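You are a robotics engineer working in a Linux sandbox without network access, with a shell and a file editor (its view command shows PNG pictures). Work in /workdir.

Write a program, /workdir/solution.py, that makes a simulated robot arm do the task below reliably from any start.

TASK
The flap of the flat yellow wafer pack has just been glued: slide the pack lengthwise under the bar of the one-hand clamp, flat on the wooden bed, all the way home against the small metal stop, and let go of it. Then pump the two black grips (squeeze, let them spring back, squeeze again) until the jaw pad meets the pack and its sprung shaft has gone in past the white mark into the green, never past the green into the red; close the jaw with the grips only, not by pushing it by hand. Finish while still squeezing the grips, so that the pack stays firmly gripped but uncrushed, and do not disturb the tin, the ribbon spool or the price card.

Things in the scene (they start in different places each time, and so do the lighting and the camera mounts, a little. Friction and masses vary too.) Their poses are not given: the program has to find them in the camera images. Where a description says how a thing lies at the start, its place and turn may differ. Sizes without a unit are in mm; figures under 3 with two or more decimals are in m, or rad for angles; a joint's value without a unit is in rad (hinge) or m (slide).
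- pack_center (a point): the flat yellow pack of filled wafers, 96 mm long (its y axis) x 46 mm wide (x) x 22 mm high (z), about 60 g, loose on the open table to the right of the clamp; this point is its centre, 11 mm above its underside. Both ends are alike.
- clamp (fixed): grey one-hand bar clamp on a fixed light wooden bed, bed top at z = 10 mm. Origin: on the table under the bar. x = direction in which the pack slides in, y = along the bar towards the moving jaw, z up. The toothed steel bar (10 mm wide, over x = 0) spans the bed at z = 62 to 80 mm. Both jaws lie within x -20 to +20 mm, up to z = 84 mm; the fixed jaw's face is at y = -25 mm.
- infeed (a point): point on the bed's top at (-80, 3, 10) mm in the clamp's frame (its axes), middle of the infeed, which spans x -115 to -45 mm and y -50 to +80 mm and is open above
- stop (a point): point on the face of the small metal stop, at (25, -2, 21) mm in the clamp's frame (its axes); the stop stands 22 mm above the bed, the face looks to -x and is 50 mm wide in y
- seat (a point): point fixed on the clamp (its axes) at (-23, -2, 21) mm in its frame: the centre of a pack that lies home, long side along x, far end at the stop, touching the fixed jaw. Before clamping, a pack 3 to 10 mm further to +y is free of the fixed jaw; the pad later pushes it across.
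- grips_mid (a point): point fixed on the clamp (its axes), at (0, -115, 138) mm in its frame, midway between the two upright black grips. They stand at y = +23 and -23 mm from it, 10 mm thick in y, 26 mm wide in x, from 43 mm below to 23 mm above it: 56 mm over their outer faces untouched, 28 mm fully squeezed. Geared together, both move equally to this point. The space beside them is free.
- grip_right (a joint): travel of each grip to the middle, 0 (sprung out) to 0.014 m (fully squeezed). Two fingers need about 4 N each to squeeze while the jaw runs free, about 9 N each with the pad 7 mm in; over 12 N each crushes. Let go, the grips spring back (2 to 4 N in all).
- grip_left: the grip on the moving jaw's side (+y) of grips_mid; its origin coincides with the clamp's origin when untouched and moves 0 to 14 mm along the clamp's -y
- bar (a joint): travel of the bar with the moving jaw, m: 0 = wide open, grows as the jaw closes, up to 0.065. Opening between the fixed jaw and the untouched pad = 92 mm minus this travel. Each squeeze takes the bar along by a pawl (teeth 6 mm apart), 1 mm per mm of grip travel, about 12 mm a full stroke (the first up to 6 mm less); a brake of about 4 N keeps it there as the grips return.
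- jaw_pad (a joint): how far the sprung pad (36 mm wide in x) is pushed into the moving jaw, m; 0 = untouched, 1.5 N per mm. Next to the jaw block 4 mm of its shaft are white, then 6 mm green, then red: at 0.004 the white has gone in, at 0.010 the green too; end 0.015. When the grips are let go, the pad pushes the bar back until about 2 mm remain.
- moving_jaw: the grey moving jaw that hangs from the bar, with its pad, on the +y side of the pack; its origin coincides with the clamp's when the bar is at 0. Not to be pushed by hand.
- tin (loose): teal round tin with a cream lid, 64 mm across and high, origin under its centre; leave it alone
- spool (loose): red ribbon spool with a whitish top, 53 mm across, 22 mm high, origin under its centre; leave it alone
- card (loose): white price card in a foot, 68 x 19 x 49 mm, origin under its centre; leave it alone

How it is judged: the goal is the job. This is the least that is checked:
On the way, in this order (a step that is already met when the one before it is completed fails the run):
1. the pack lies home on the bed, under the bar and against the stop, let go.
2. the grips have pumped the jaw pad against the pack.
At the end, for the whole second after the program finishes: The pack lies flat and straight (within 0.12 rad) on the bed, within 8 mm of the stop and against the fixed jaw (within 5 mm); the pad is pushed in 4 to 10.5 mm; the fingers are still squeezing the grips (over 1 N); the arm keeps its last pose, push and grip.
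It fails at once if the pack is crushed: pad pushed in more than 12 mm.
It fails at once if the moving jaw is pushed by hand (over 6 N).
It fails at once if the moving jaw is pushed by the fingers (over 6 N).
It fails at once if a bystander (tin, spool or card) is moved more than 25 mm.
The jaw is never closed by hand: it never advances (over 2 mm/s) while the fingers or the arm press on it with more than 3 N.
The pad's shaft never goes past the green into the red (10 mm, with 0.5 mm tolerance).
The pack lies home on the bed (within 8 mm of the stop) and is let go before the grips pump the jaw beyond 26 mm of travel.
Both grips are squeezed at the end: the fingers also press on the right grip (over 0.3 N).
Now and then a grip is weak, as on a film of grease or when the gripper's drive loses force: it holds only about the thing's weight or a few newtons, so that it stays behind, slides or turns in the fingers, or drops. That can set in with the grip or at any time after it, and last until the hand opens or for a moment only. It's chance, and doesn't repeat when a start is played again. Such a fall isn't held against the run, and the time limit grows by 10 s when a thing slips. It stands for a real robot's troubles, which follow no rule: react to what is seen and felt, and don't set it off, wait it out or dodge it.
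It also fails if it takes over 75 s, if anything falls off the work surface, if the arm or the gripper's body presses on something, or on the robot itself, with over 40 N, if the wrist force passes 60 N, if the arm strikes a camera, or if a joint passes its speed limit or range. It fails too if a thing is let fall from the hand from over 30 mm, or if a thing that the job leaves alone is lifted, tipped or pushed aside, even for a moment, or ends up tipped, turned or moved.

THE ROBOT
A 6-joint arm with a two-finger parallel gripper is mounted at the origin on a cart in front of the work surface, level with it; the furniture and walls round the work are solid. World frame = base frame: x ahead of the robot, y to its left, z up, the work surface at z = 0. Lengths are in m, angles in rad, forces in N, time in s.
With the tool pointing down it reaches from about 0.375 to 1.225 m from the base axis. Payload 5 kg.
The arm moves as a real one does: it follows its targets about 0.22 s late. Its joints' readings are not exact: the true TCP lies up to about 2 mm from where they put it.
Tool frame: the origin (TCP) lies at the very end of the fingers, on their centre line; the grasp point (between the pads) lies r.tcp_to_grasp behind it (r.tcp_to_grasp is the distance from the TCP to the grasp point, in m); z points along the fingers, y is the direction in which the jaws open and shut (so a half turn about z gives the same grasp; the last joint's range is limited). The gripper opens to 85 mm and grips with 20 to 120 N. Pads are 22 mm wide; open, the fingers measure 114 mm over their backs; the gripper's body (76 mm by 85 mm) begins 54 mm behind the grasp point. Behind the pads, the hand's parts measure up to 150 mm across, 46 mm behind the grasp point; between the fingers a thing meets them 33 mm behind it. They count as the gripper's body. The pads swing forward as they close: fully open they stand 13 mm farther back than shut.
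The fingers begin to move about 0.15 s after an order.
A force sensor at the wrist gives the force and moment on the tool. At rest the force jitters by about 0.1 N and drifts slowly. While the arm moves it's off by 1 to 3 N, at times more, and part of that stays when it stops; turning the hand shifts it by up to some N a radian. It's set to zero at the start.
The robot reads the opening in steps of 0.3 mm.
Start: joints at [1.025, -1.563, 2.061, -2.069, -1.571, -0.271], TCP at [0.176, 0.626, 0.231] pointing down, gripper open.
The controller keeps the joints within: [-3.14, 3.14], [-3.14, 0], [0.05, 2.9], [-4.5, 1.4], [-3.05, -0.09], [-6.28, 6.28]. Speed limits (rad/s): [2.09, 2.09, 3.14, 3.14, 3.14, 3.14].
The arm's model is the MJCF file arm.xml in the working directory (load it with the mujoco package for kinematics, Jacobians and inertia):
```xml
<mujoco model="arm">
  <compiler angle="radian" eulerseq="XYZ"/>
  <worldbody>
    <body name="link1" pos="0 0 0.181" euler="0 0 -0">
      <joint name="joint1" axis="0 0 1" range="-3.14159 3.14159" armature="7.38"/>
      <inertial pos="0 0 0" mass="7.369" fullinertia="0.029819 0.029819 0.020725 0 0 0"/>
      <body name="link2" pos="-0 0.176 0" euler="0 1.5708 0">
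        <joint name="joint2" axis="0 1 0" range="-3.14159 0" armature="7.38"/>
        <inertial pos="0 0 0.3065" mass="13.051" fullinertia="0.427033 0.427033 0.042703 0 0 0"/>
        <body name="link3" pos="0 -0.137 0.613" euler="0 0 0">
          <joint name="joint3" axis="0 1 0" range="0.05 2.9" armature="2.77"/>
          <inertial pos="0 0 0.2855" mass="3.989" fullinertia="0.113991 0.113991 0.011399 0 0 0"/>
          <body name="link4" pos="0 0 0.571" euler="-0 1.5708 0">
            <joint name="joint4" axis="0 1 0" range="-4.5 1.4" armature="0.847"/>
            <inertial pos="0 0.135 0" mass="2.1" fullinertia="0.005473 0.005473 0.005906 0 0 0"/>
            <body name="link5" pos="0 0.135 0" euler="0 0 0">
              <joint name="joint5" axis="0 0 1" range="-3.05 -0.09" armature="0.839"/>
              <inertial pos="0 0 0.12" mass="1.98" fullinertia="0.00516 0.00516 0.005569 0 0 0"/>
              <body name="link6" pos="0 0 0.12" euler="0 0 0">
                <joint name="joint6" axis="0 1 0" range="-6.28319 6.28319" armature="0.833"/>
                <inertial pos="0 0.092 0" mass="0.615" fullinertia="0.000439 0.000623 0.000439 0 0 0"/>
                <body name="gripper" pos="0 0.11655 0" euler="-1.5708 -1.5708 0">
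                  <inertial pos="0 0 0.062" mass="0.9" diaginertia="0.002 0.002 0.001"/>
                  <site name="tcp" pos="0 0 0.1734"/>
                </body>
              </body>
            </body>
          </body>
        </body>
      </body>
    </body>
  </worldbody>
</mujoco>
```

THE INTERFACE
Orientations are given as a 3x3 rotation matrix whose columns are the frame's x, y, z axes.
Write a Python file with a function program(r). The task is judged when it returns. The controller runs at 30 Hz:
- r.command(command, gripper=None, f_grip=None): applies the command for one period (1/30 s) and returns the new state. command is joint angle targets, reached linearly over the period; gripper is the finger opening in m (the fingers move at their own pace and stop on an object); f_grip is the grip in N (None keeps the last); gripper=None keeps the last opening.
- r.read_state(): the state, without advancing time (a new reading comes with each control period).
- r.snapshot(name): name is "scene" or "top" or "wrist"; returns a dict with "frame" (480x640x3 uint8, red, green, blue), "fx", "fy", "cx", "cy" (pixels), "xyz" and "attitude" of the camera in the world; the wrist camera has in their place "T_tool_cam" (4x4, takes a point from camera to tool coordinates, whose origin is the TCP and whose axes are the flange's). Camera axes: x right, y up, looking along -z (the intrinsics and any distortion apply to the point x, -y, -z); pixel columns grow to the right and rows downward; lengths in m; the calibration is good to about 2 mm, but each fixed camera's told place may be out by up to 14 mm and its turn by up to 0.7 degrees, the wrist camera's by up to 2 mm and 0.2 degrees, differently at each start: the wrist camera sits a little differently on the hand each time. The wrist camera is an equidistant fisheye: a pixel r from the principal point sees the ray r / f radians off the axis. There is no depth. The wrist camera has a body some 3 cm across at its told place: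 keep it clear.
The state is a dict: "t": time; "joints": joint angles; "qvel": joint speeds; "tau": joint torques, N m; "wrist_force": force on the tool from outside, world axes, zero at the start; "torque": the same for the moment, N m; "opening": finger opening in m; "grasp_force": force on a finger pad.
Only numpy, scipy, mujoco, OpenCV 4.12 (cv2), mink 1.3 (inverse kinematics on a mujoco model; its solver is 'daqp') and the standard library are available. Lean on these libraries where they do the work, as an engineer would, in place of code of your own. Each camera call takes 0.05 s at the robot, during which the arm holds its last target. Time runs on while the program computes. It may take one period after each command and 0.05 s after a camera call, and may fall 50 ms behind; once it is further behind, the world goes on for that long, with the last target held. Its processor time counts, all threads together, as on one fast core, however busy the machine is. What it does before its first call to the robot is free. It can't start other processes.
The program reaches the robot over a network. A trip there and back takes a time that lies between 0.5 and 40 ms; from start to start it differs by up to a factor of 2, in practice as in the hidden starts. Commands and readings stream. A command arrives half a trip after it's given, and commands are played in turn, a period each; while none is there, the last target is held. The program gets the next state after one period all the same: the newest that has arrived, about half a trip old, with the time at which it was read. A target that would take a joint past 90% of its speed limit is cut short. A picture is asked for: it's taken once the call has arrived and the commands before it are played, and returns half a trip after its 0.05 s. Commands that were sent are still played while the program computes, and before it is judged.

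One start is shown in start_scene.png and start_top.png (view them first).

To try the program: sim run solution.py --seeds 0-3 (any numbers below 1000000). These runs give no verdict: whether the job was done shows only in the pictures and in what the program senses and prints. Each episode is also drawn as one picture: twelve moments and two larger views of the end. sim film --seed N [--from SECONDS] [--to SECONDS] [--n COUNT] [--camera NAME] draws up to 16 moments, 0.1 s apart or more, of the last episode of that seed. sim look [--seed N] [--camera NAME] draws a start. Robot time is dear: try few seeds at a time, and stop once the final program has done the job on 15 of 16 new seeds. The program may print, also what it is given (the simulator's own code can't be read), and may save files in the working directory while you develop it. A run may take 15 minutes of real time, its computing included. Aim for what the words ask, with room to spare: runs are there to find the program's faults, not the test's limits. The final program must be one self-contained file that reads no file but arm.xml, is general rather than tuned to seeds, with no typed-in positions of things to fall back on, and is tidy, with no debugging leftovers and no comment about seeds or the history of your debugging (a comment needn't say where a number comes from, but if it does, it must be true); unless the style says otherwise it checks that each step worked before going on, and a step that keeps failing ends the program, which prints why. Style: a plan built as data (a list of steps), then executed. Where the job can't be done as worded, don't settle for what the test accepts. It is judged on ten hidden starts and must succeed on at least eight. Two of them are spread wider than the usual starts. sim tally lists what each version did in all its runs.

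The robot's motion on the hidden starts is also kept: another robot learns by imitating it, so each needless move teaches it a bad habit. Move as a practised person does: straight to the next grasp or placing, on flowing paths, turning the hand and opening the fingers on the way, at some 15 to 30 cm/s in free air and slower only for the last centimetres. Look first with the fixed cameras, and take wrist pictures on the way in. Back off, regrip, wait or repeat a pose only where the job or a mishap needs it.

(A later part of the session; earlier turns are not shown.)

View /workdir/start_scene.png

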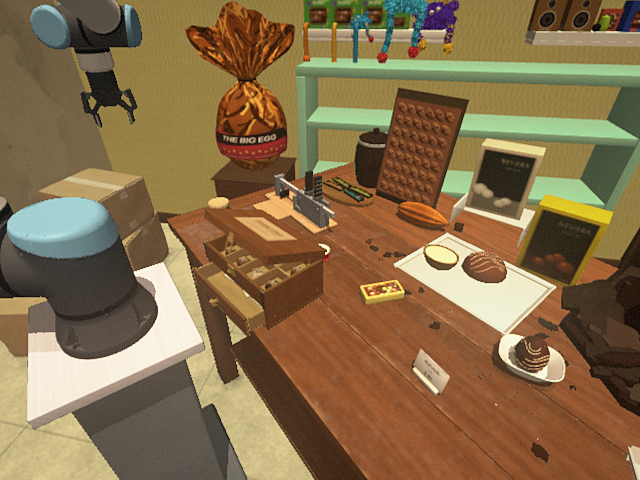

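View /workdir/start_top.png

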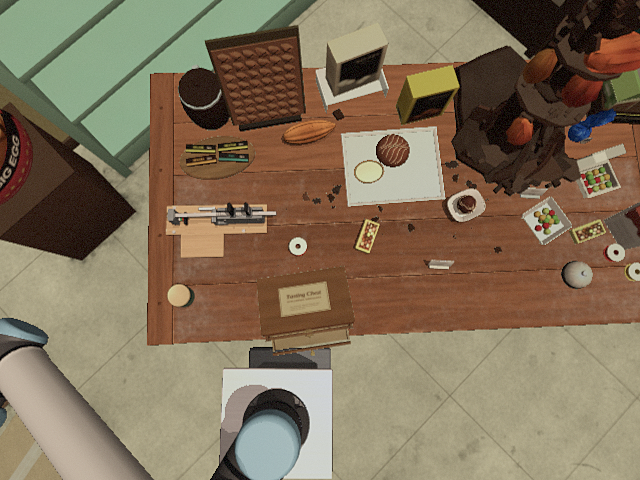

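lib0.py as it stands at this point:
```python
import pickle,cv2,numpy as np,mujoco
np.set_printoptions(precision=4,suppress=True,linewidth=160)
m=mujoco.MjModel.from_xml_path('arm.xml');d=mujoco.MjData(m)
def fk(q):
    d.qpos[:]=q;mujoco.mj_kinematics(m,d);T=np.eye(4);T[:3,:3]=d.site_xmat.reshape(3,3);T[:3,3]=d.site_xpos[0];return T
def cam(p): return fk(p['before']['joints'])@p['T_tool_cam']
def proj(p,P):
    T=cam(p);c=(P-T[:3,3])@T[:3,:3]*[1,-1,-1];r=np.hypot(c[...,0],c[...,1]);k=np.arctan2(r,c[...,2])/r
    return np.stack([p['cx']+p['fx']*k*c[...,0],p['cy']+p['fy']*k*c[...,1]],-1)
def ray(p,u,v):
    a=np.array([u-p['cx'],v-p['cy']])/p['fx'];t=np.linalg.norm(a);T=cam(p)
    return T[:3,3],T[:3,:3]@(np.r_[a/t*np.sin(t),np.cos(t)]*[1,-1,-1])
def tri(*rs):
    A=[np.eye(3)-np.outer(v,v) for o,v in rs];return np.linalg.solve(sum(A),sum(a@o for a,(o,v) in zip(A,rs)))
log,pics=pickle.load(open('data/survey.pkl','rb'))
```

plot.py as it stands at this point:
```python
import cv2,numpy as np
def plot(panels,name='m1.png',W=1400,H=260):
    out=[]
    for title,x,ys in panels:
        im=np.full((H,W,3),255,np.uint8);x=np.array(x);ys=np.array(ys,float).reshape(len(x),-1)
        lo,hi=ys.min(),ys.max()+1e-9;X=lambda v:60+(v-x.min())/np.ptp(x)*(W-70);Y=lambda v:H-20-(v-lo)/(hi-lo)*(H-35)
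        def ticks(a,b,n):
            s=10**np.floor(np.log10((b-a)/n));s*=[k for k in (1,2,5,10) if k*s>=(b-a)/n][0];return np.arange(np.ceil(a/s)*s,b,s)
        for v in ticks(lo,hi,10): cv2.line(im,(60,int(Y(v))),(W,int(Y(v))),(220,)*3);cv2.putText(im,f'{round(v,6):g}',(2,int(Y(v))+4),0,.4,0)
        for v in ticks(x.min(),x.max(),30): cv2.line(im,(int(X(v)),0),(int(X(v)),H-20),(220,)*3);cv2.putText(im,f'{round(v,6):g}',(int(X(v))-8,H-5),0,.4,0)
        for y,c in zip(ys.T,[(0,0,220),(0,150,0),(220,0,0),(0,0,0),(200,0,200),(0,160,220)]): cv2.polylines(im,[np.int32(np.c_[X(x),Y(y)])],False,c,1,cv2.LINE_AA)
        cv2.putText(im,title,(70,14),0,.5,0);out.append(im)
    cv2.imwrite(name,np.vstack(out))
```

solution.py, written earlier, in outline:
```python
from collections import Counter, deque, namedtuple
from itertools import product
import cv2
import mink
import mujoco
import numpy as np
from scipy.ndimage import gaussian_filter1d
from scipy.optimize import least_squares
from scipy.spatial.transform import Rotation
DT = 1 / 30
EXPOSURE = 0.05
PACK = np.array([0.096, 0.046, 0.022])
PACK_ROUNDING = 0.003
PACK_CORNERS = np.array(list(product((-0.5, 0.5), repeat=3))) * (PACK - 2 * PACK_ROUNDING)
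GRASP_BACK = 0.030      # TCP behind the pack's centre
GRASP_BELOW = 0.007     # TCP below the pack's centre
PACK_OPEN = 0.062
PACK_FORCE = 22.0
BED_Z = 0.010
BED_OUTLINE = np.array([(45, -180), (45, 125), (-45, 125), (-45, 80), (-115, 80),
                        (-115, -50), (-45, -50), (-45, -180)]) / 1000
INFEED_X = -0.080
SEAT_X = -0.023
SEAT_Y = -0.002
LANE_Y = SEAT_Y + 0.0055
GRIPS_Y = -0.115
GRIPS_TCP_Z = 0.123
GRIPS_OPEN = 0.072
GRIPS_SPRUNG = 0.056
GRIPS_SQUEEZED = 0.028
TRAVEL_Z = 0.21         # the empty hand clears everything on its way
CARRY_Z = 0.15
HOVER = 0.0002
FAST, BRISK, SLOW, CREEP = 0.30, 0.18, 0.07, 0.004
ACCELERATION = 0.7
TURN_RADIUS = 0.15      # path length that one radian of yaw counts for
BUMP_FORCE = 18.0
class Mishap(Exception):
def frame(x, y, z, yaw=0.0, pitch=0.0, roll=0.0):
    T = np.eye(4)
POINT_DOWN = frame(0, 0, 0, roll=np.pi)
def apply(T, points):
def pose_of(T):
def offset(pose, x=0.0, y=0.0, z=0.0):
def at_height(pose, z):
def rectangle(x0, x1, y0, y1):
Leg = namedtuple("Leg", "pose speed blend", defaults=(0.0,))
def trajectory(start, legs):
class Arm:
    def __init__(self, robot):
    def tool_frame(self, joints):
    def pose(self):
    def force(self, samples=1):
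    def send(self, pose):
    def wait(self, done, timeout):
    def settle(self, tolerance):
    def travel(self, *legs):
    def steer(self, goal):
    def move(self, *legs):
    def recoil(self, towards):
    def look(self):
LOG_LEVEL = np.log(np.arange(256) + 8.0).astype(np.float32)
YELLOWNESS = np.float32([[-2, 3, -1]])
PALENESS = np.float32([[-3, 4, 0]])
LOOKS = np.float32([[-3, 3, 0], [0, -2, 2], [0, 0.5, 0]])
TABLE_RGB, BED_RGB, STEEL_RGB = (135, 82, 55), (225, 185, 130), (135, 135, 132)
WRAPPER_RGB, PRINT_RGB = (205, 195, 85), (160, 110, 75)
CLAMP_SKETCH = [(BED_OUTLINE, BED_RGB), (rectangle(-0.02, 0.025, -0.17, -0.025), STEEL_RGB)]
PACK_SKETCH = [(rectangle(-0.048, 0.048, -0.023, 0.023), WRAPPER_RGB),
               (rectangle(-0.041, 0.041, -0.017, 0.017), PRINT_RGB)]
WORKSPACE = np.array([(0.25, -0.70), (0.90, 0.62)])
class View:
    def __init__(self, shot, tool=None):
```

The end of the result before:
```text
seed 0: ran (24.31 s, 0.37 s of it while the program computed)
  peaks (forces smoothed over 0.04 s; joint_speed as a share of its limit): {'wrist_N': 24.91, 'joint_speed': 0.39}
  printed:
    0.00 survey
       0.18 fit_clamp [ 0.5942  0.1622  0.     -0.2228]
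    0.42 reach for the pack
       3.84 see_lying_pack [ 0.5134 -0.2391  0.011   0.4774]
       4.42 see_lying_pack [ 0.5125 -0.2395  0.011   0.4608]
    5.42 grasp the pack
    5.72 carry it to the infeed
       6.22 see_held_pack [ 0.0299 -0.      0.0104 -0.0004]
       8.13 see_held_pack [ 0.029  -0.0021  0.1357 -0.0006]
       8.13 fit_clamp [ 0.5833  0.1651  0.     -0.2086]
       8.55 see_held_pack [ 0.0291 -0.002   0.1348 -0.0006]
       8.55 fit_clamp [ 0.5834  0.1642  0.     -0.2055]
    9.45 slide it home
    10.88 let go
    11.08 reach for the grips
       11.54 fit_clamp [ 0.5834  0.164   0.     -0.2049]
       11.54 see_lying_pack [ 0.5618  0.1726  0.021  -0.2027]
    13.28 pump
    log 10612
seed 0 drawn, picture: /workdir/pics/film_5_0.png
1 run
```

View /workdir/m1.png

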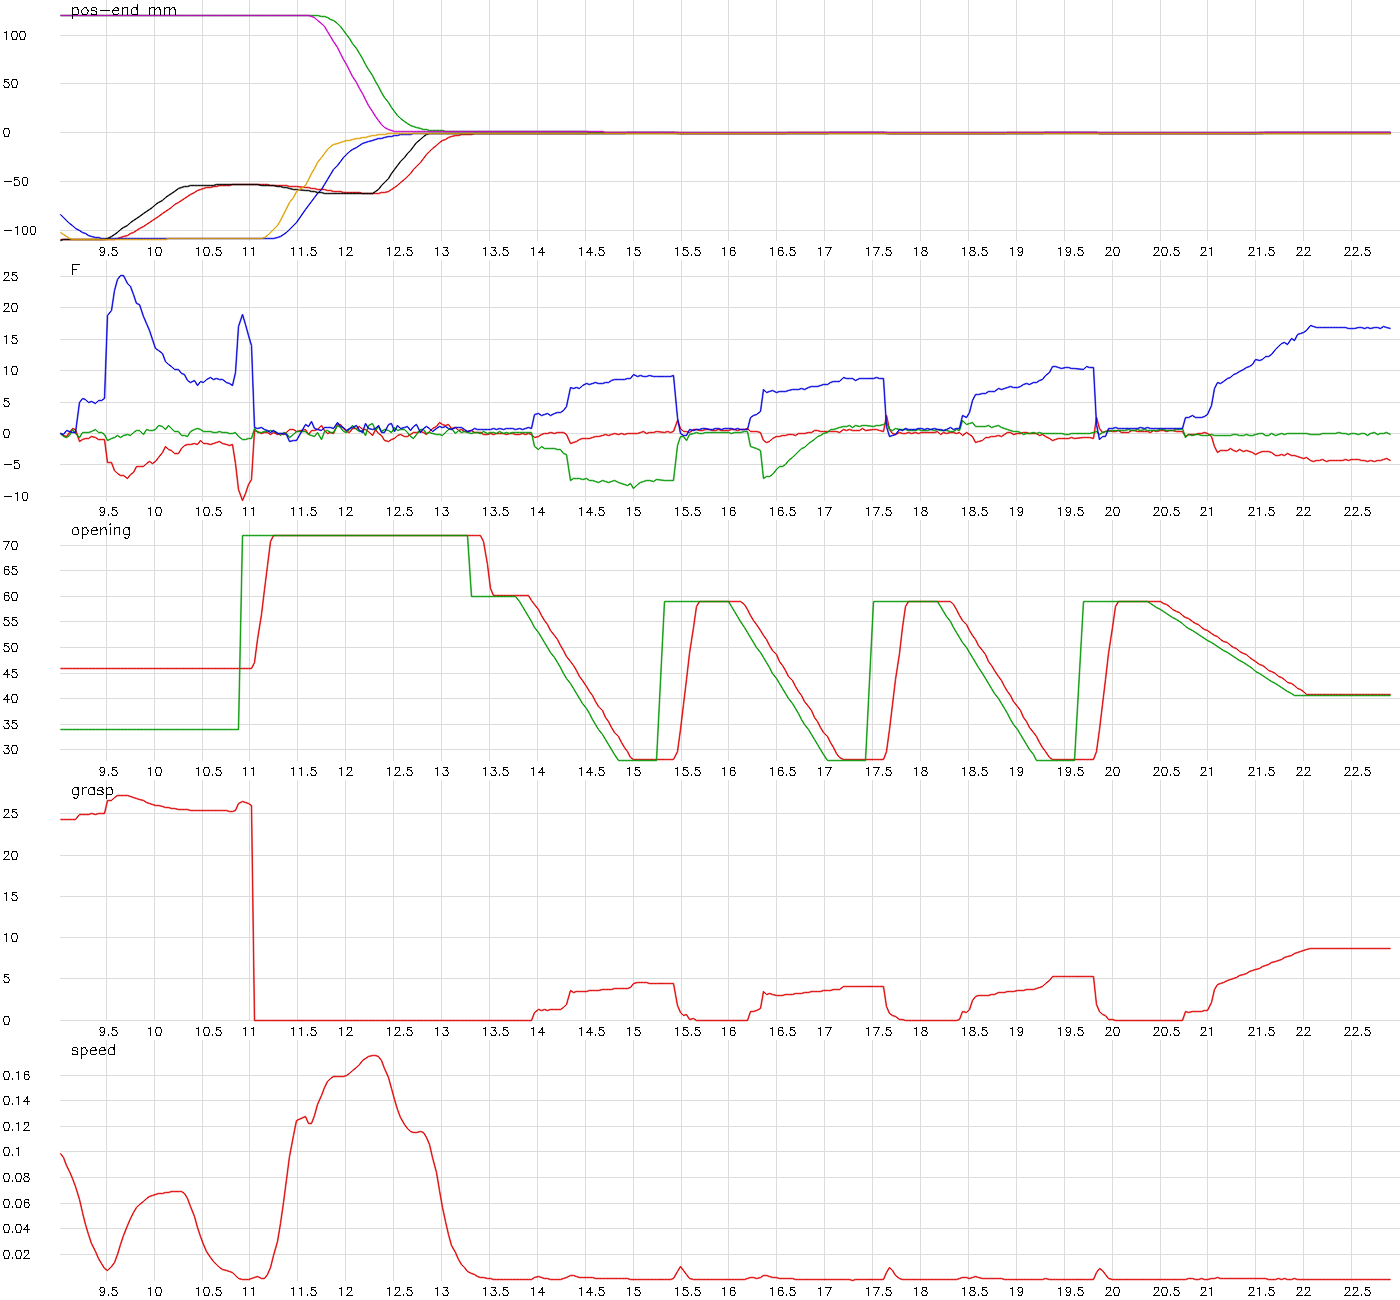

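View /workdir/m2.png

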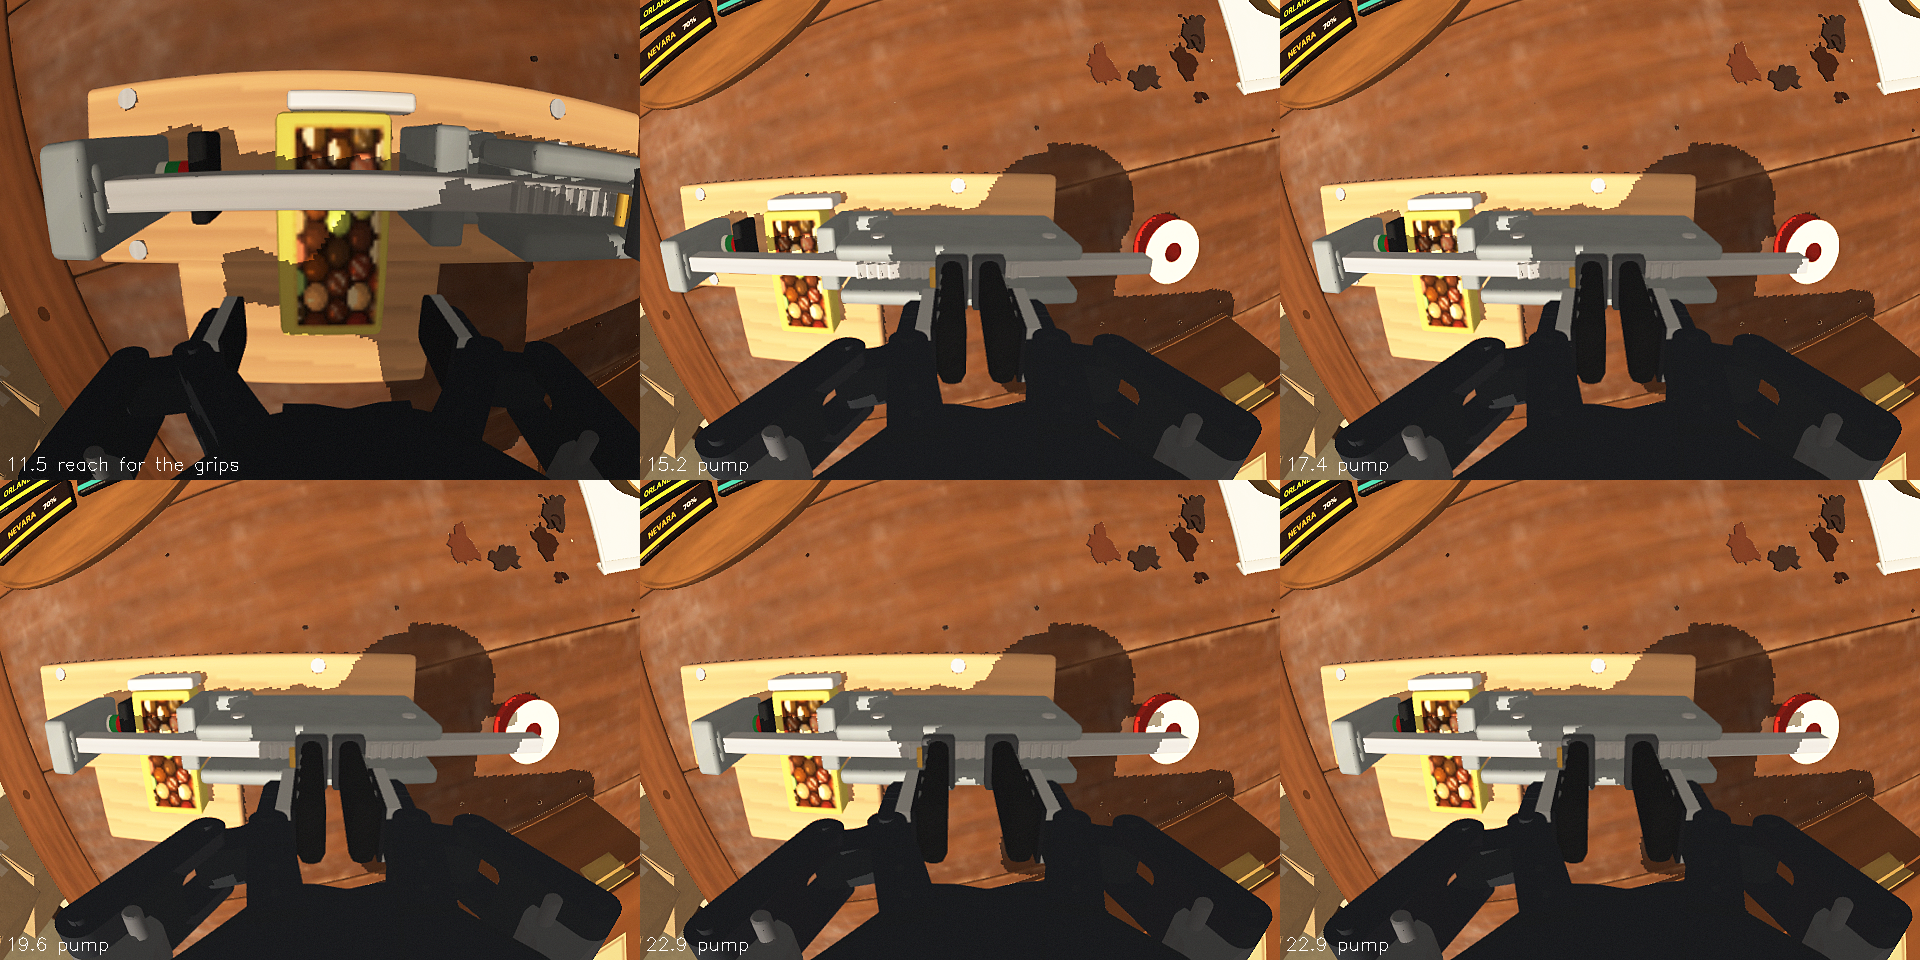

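```bash
cd /workdir; cat > t.py <<'E'
import pickle,cv2,numpy as np
from lib0 import fk
from plot import plot
import solution as S
log,pics,clamp=pickle.load(open('data/r10612.pkl','rb'))
L=[l for l in log if l['step']=='pump' and l['opening']<.06]
M=[l for l in log if 5.3<l['t']<11.2]
plot([('f',[(.056-l['opening'])*500 for l in L],[l['grasp_force'] for l in L]),('g',[l['t'] for l in M],[l['grasp_force'] for l in M])],H=500)
Ti=np.linalg.inv(S.frame(*clamp))
for l in L[::8]: print(round(l['t'],2),round(l['opening']*1e3,1),round(l['grasp_force'],2),S.apply(Ti,fk(l['joints'])[:3,3])*1e3,S.apply(Ti,fk(l['q'])[:3,3])*1e3,(Ti[:3,:3]@(l['wrist_force']-L[0]['wrist_force'])).round(1))
for l in [l for l in log if 9.1<l['t']<11.1][::2]: print(round(l['t'],2),S.apply(Ti,fk(l['joints'])[:3,3])*1e3,S.apply(Ti,fk(l['q'])[:3,3])*1e3,(Ti[:3,:3]@(l['wrist_force']-L[0]['wrist_force'])).round(1))
cv2.imwrite('m2.png',np.hstack([cv2.resize(p['frame'][205:265,70:145,::-1],None,fx=6,fy=6,interpolation=cv2.INTER_NEAREST) for p in pics[-5:-1]]))
E
python t.py
```

View /workdir/m1.png

View /workdir/m2.png

```text
13.94 59.2 0.0 [  -0.0007 -114.3798  123.0025] [  -0.     -114.3771  123.    ] [0. 0. 0.]
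14.21 51.5 1.28 [   0.2077 -114.5713  123.1855] [  -0.     -114.5481  123.    ] [ 0.3 -2.7  2.7]
14.47 43.5 3.46 [   0.4377 -115.0191  123.4248] [  -0.     -114.8298  123.    ] [-0.7 -7.5  6.8]
14.74 35.5 3.7 [   0.6159 -115.3556  123.5702] [  -0.     -115.1498  123.    ] [-0.1 -7.9  7.3]
15.01 28.1 4.45 [   0.6937 -115.6496  123.6383] [  -0.     -115.2698  123.    ] [ 0.2 -8.8  8.6]
15.32 28.1 4.46 [   0.6924 -115.6821  123.6339] [  -0.     -115.2698  123.    ] [ 0.3 -7.6  8.4]
15.59 48.8 0.12 [  -0.0142 -115.3309  122.9892] [  -0.     -115.2698  123.    ] [ 0.4 -0.3 -0.1]
15.86 58.9 0.0 [  -0.0014 -115.2678  122.997 ] [  -0.     -115.2698  123.    ] [ 0.6 -0.  -0. ]
16.12 58.9 0.0 [   0.0025 -115.2664  123.0007] [  -0.    -115.271  123.   ] [ 0.8  0.  -0.2]
16.39 51.5 3.13 [   0.2535 -115.5933  123.2495] [  -0.     -115.4067  123.    ] [-1.4 -7.   5.8]
16.66 43.5 3.14 [   0.5299 -115.7564  123.4994] [  -0.     -115.7267  123.    ] [ 0.  -4.   6.3]
16.93 35.5 3.47 [   0.6135 -115.831   123.5898] [  -0.     -115.9187  123.    ] [ 0.5 -0.6  6.8]
17.19 28.1 4.1 [   0.6469 -115.8703  123.6281] [  -0.     -115.9304  123.    ] [0.7 1.  8.1]
17.51 28.1 4.1 [   0.6511 -115.869   123.6368] [  -0.     -115.9304  123.    ] [0.7 1.  7.9]
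17.77 48.8 0.09 [  -0.0252 -115.8946  122.9908] [  -0.     -115.9304  123.    ] [ 0.2  0.5 -0.2]
18.04 58.9 0.0 [   0.0009 -115.9315  122.9972] [  -0.     -115.9304  123.    ] [ 0.3  0.4 -0.1]
18.31 58.9 0.0 [  -0.0044 -115.9238  122.9951] [  -0.     -115.9149  123.    ] [0.2 0.2 0.1]
18.57 51.5 2.88 [   0.178  -115.8349  123.2041] [  -0.     -115.8412  123.    ] [-1.3  1.   5.5]
18.84 43.5 3.38 [   0.4581 -115.7749  123.4718] [  -0.     -115.7613  123.    ] [-0.4  0.9  6.3]
19.11 35.5 3.67 [   0.5869 -115.7597  123.579 ] [  -0.     -115.7371  123.    ] [ 0.3 -0.2  7.2]
19.38 28.1 5.27 [   0.6624 -115.7593  123.6685] [  -0.     -115.7404  123.    ] [-1.  -0.2  9.9]
19.7 28.1 5.26 [   0.6606 -115.7585  123.6777] [  -0.     -115.7404  123.    ] [-0.6 -0.1  9.5]
19.97 48.8 0.07 [  -0.0105 -115.739   123.0034] [  -0.     -115.7404  123.    ] [0.5 0.2 0. ]
20.23 58.9 0.0 [  -0.0047 -115.7357  122.9956] [  -0.     -115.7404  123.    ] [ 0.5  0.4 -0. ]
20.5 58.9 0.0 [  -0.0052 -115.7373  122.9946] [  -0.     -115.7268  123.    ] [0.6 0.4 0. ]
20.77 55.9 1.0 [   0.0059 -115.7273  123.0091] [  -0.     -115.6892  123.    ] [-0.3 -0.7  1.7]
21.03 52.7 2.12 [   0.1508 -115.7461  123.1507] [  -0.    -115.721  123.   ] [-0.4 -0.3  3.8]
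21.3 49.7 5.2 [   0.3416 -115.7679  123.4166] [  -0.     -115.7543  123.    ] [-2.7 -0.2  8.7]
21.57 46.5 6.44 [   0.5133 -115.7995  123.594 ] [  -0.     -115.7804  123.    ] [-2.7 -0.1 11. ]
21.83 43.2 7.7 [   0.6673 -115.8185  123.76  ] [  -0.     -115.8024  123.    ] [-3.1 -0.1 13.4]
22.1 40.8 8.71 [   0.7653 -115.8198  123.8845] [  -0.     -115.8055  123.    ] [-4.3 -0.3 16.3]
22.37 40.8 8.69 [   0.7665 -115.8215  123.8866] [  -0.     -115.8055  123.    ] [-4.1 -0.  16.2]
22.63 40.8 8.69 [   0.7711 -115.8224  123.8883] [  -0.     -115.8055  123.    ] [-4.1 -0.2 15.9]
22.9 40.8 8.69 [   0.77   -115.824   123.8935] [  -0.     -115.8055  123.    ] [-4.1 -0.3 16. ]
9.12 [-108.9562    4.5036   31.3424] [-109.1034    4.4401   15.5108] [ 0.2 -0.4 -0.4]
9.18 [-109.0031    4.4857   26.0393] [-109.1033    4.4325   14.2   ] [ 0.7 -0.1 -0.6]
9.25 [-108.9022    4.4965   21.8369] [-109.1033    4.4325   14.2   ] [-0.8 -0.   4.8]
9.32 [-108.8559    4.5004   18.9423] [-109.1033    4.4325   14.2   ] [-0.7  0.1  4.2]
9.38 [-108.8916    4.4845   17.0277] [-109.1033    4.4325   14.2   ] [-0.5  0.5  4.1]
9.45 [-108.8978    4.4881   15.8957] [-109.1033    4.4325   14.2   ] [-0.8  0.1  4.4]
9.52 [-108.8218    4.4984   15.2971] [-107.5171    4.4314   14.3676] [-4.5 -1.3 18. ]
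9.58 [-108.1168    4.6071   15.2755] [-103.3077    4.4285   14.4189] [-5.8 -0.8 22. ]
9.65 [-106.8052    4.7086   15.2663] [-98.641    4.4252  14.5135] [-6.6 -0.8 24.5]
9.72 [-104.4616    4.7569   15.2682] [-93.9744   4.4219  14.6257] [-7.1 -0.4 23.1]
9.78 [-101.2584    4.7549   15.2879] [-89.3078   4.4186  14.7316] [-6.1 -0.1 21.4]
9.85 [-97.4943   4.7409  15.3021] [-84.6411   4.4154  14.8245] [-5.1  0.3 19.7]
9.92 [-93.3937   4.7165  15.3205] [-79.9745   4.4121  14.9036] [-4.6  0.4 16.7]
9.98 [-89.072    4.6941  15.3434] [-75.3079   4.4088  14.9656] [-4.7  0.3 14.2]
10.05 [-84.6286   4.6638  15.3684] [-70.6412   4.4056  15.0107] [-3.6  1.1 12.5]
10.12 [-80.1052   4.6409  15.3847] [-65.9746   4.4023  15.0438] [-2.   0.5 10.7]
10.18 [-75.5391   4.618   15.398 ] [-61.308    4.399   15.0669] [-2.6  0.7  9.9]
10.25 [-70.9333   4.5994  15.4102] [-56.7332   4.3958  15.0836] [-3.1  0.2  9.4]
10.32 [-66.3388   4.5834  15.4236] [-54.1      4.394   15.1032] [-1.8 -0.5  8.6]
10.38 [-62.0917   4.5661  15.44  ] [-53.7297   4.3938  15.1269] [-1.6  0.2  7.3]
10.45 [-58.7854   4.5473  15.4557] [-53.463    4.3936  15.1446] [-1.6  0.7  6.9]
10.52 [-56.5423   4.5311  15.4559] [-53.1963   4.3935  15.1604] [-1.5  0.2  7.4]
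10.58 [-55.0572   4.53    15.4703] [-52.9297   4.3933  15.1779] [-1.7  0.1  8.1]
10.65 [-54.0951   4.5277  15.4858] [-52.663    4.3932  15.1985] [-1.3 -0.   8. ]
10.72 [-53.4348   4.5134  15.4839] [-52.3963   4.393   15.2187] [-1.5  0.   7.8]
10.78 [-52.9453   4.5082  15.4884] [-52.1297   4.3929  15.2376] [-1.7 -0.2  7.2]
10.85 [-52.5621   4.4998  15.4882] [-51.863    4.3928  15.2527] [-4.6  0.   9. ]
10.92 [-52.5085   4.5134  15.4577] [-52.7621   4.4999  15.2527] [-10.5  -1.   18.2]
10.98 [-52.536    4.5312  15.4612] [-52.7621   4.4999  15.2527] [-8.1 -1.  14.8]
11.05 [-52.5814   4.5649  15.4565] [-52.7621   4.4999  15.2527] [0.6 0.7 0.2]
```

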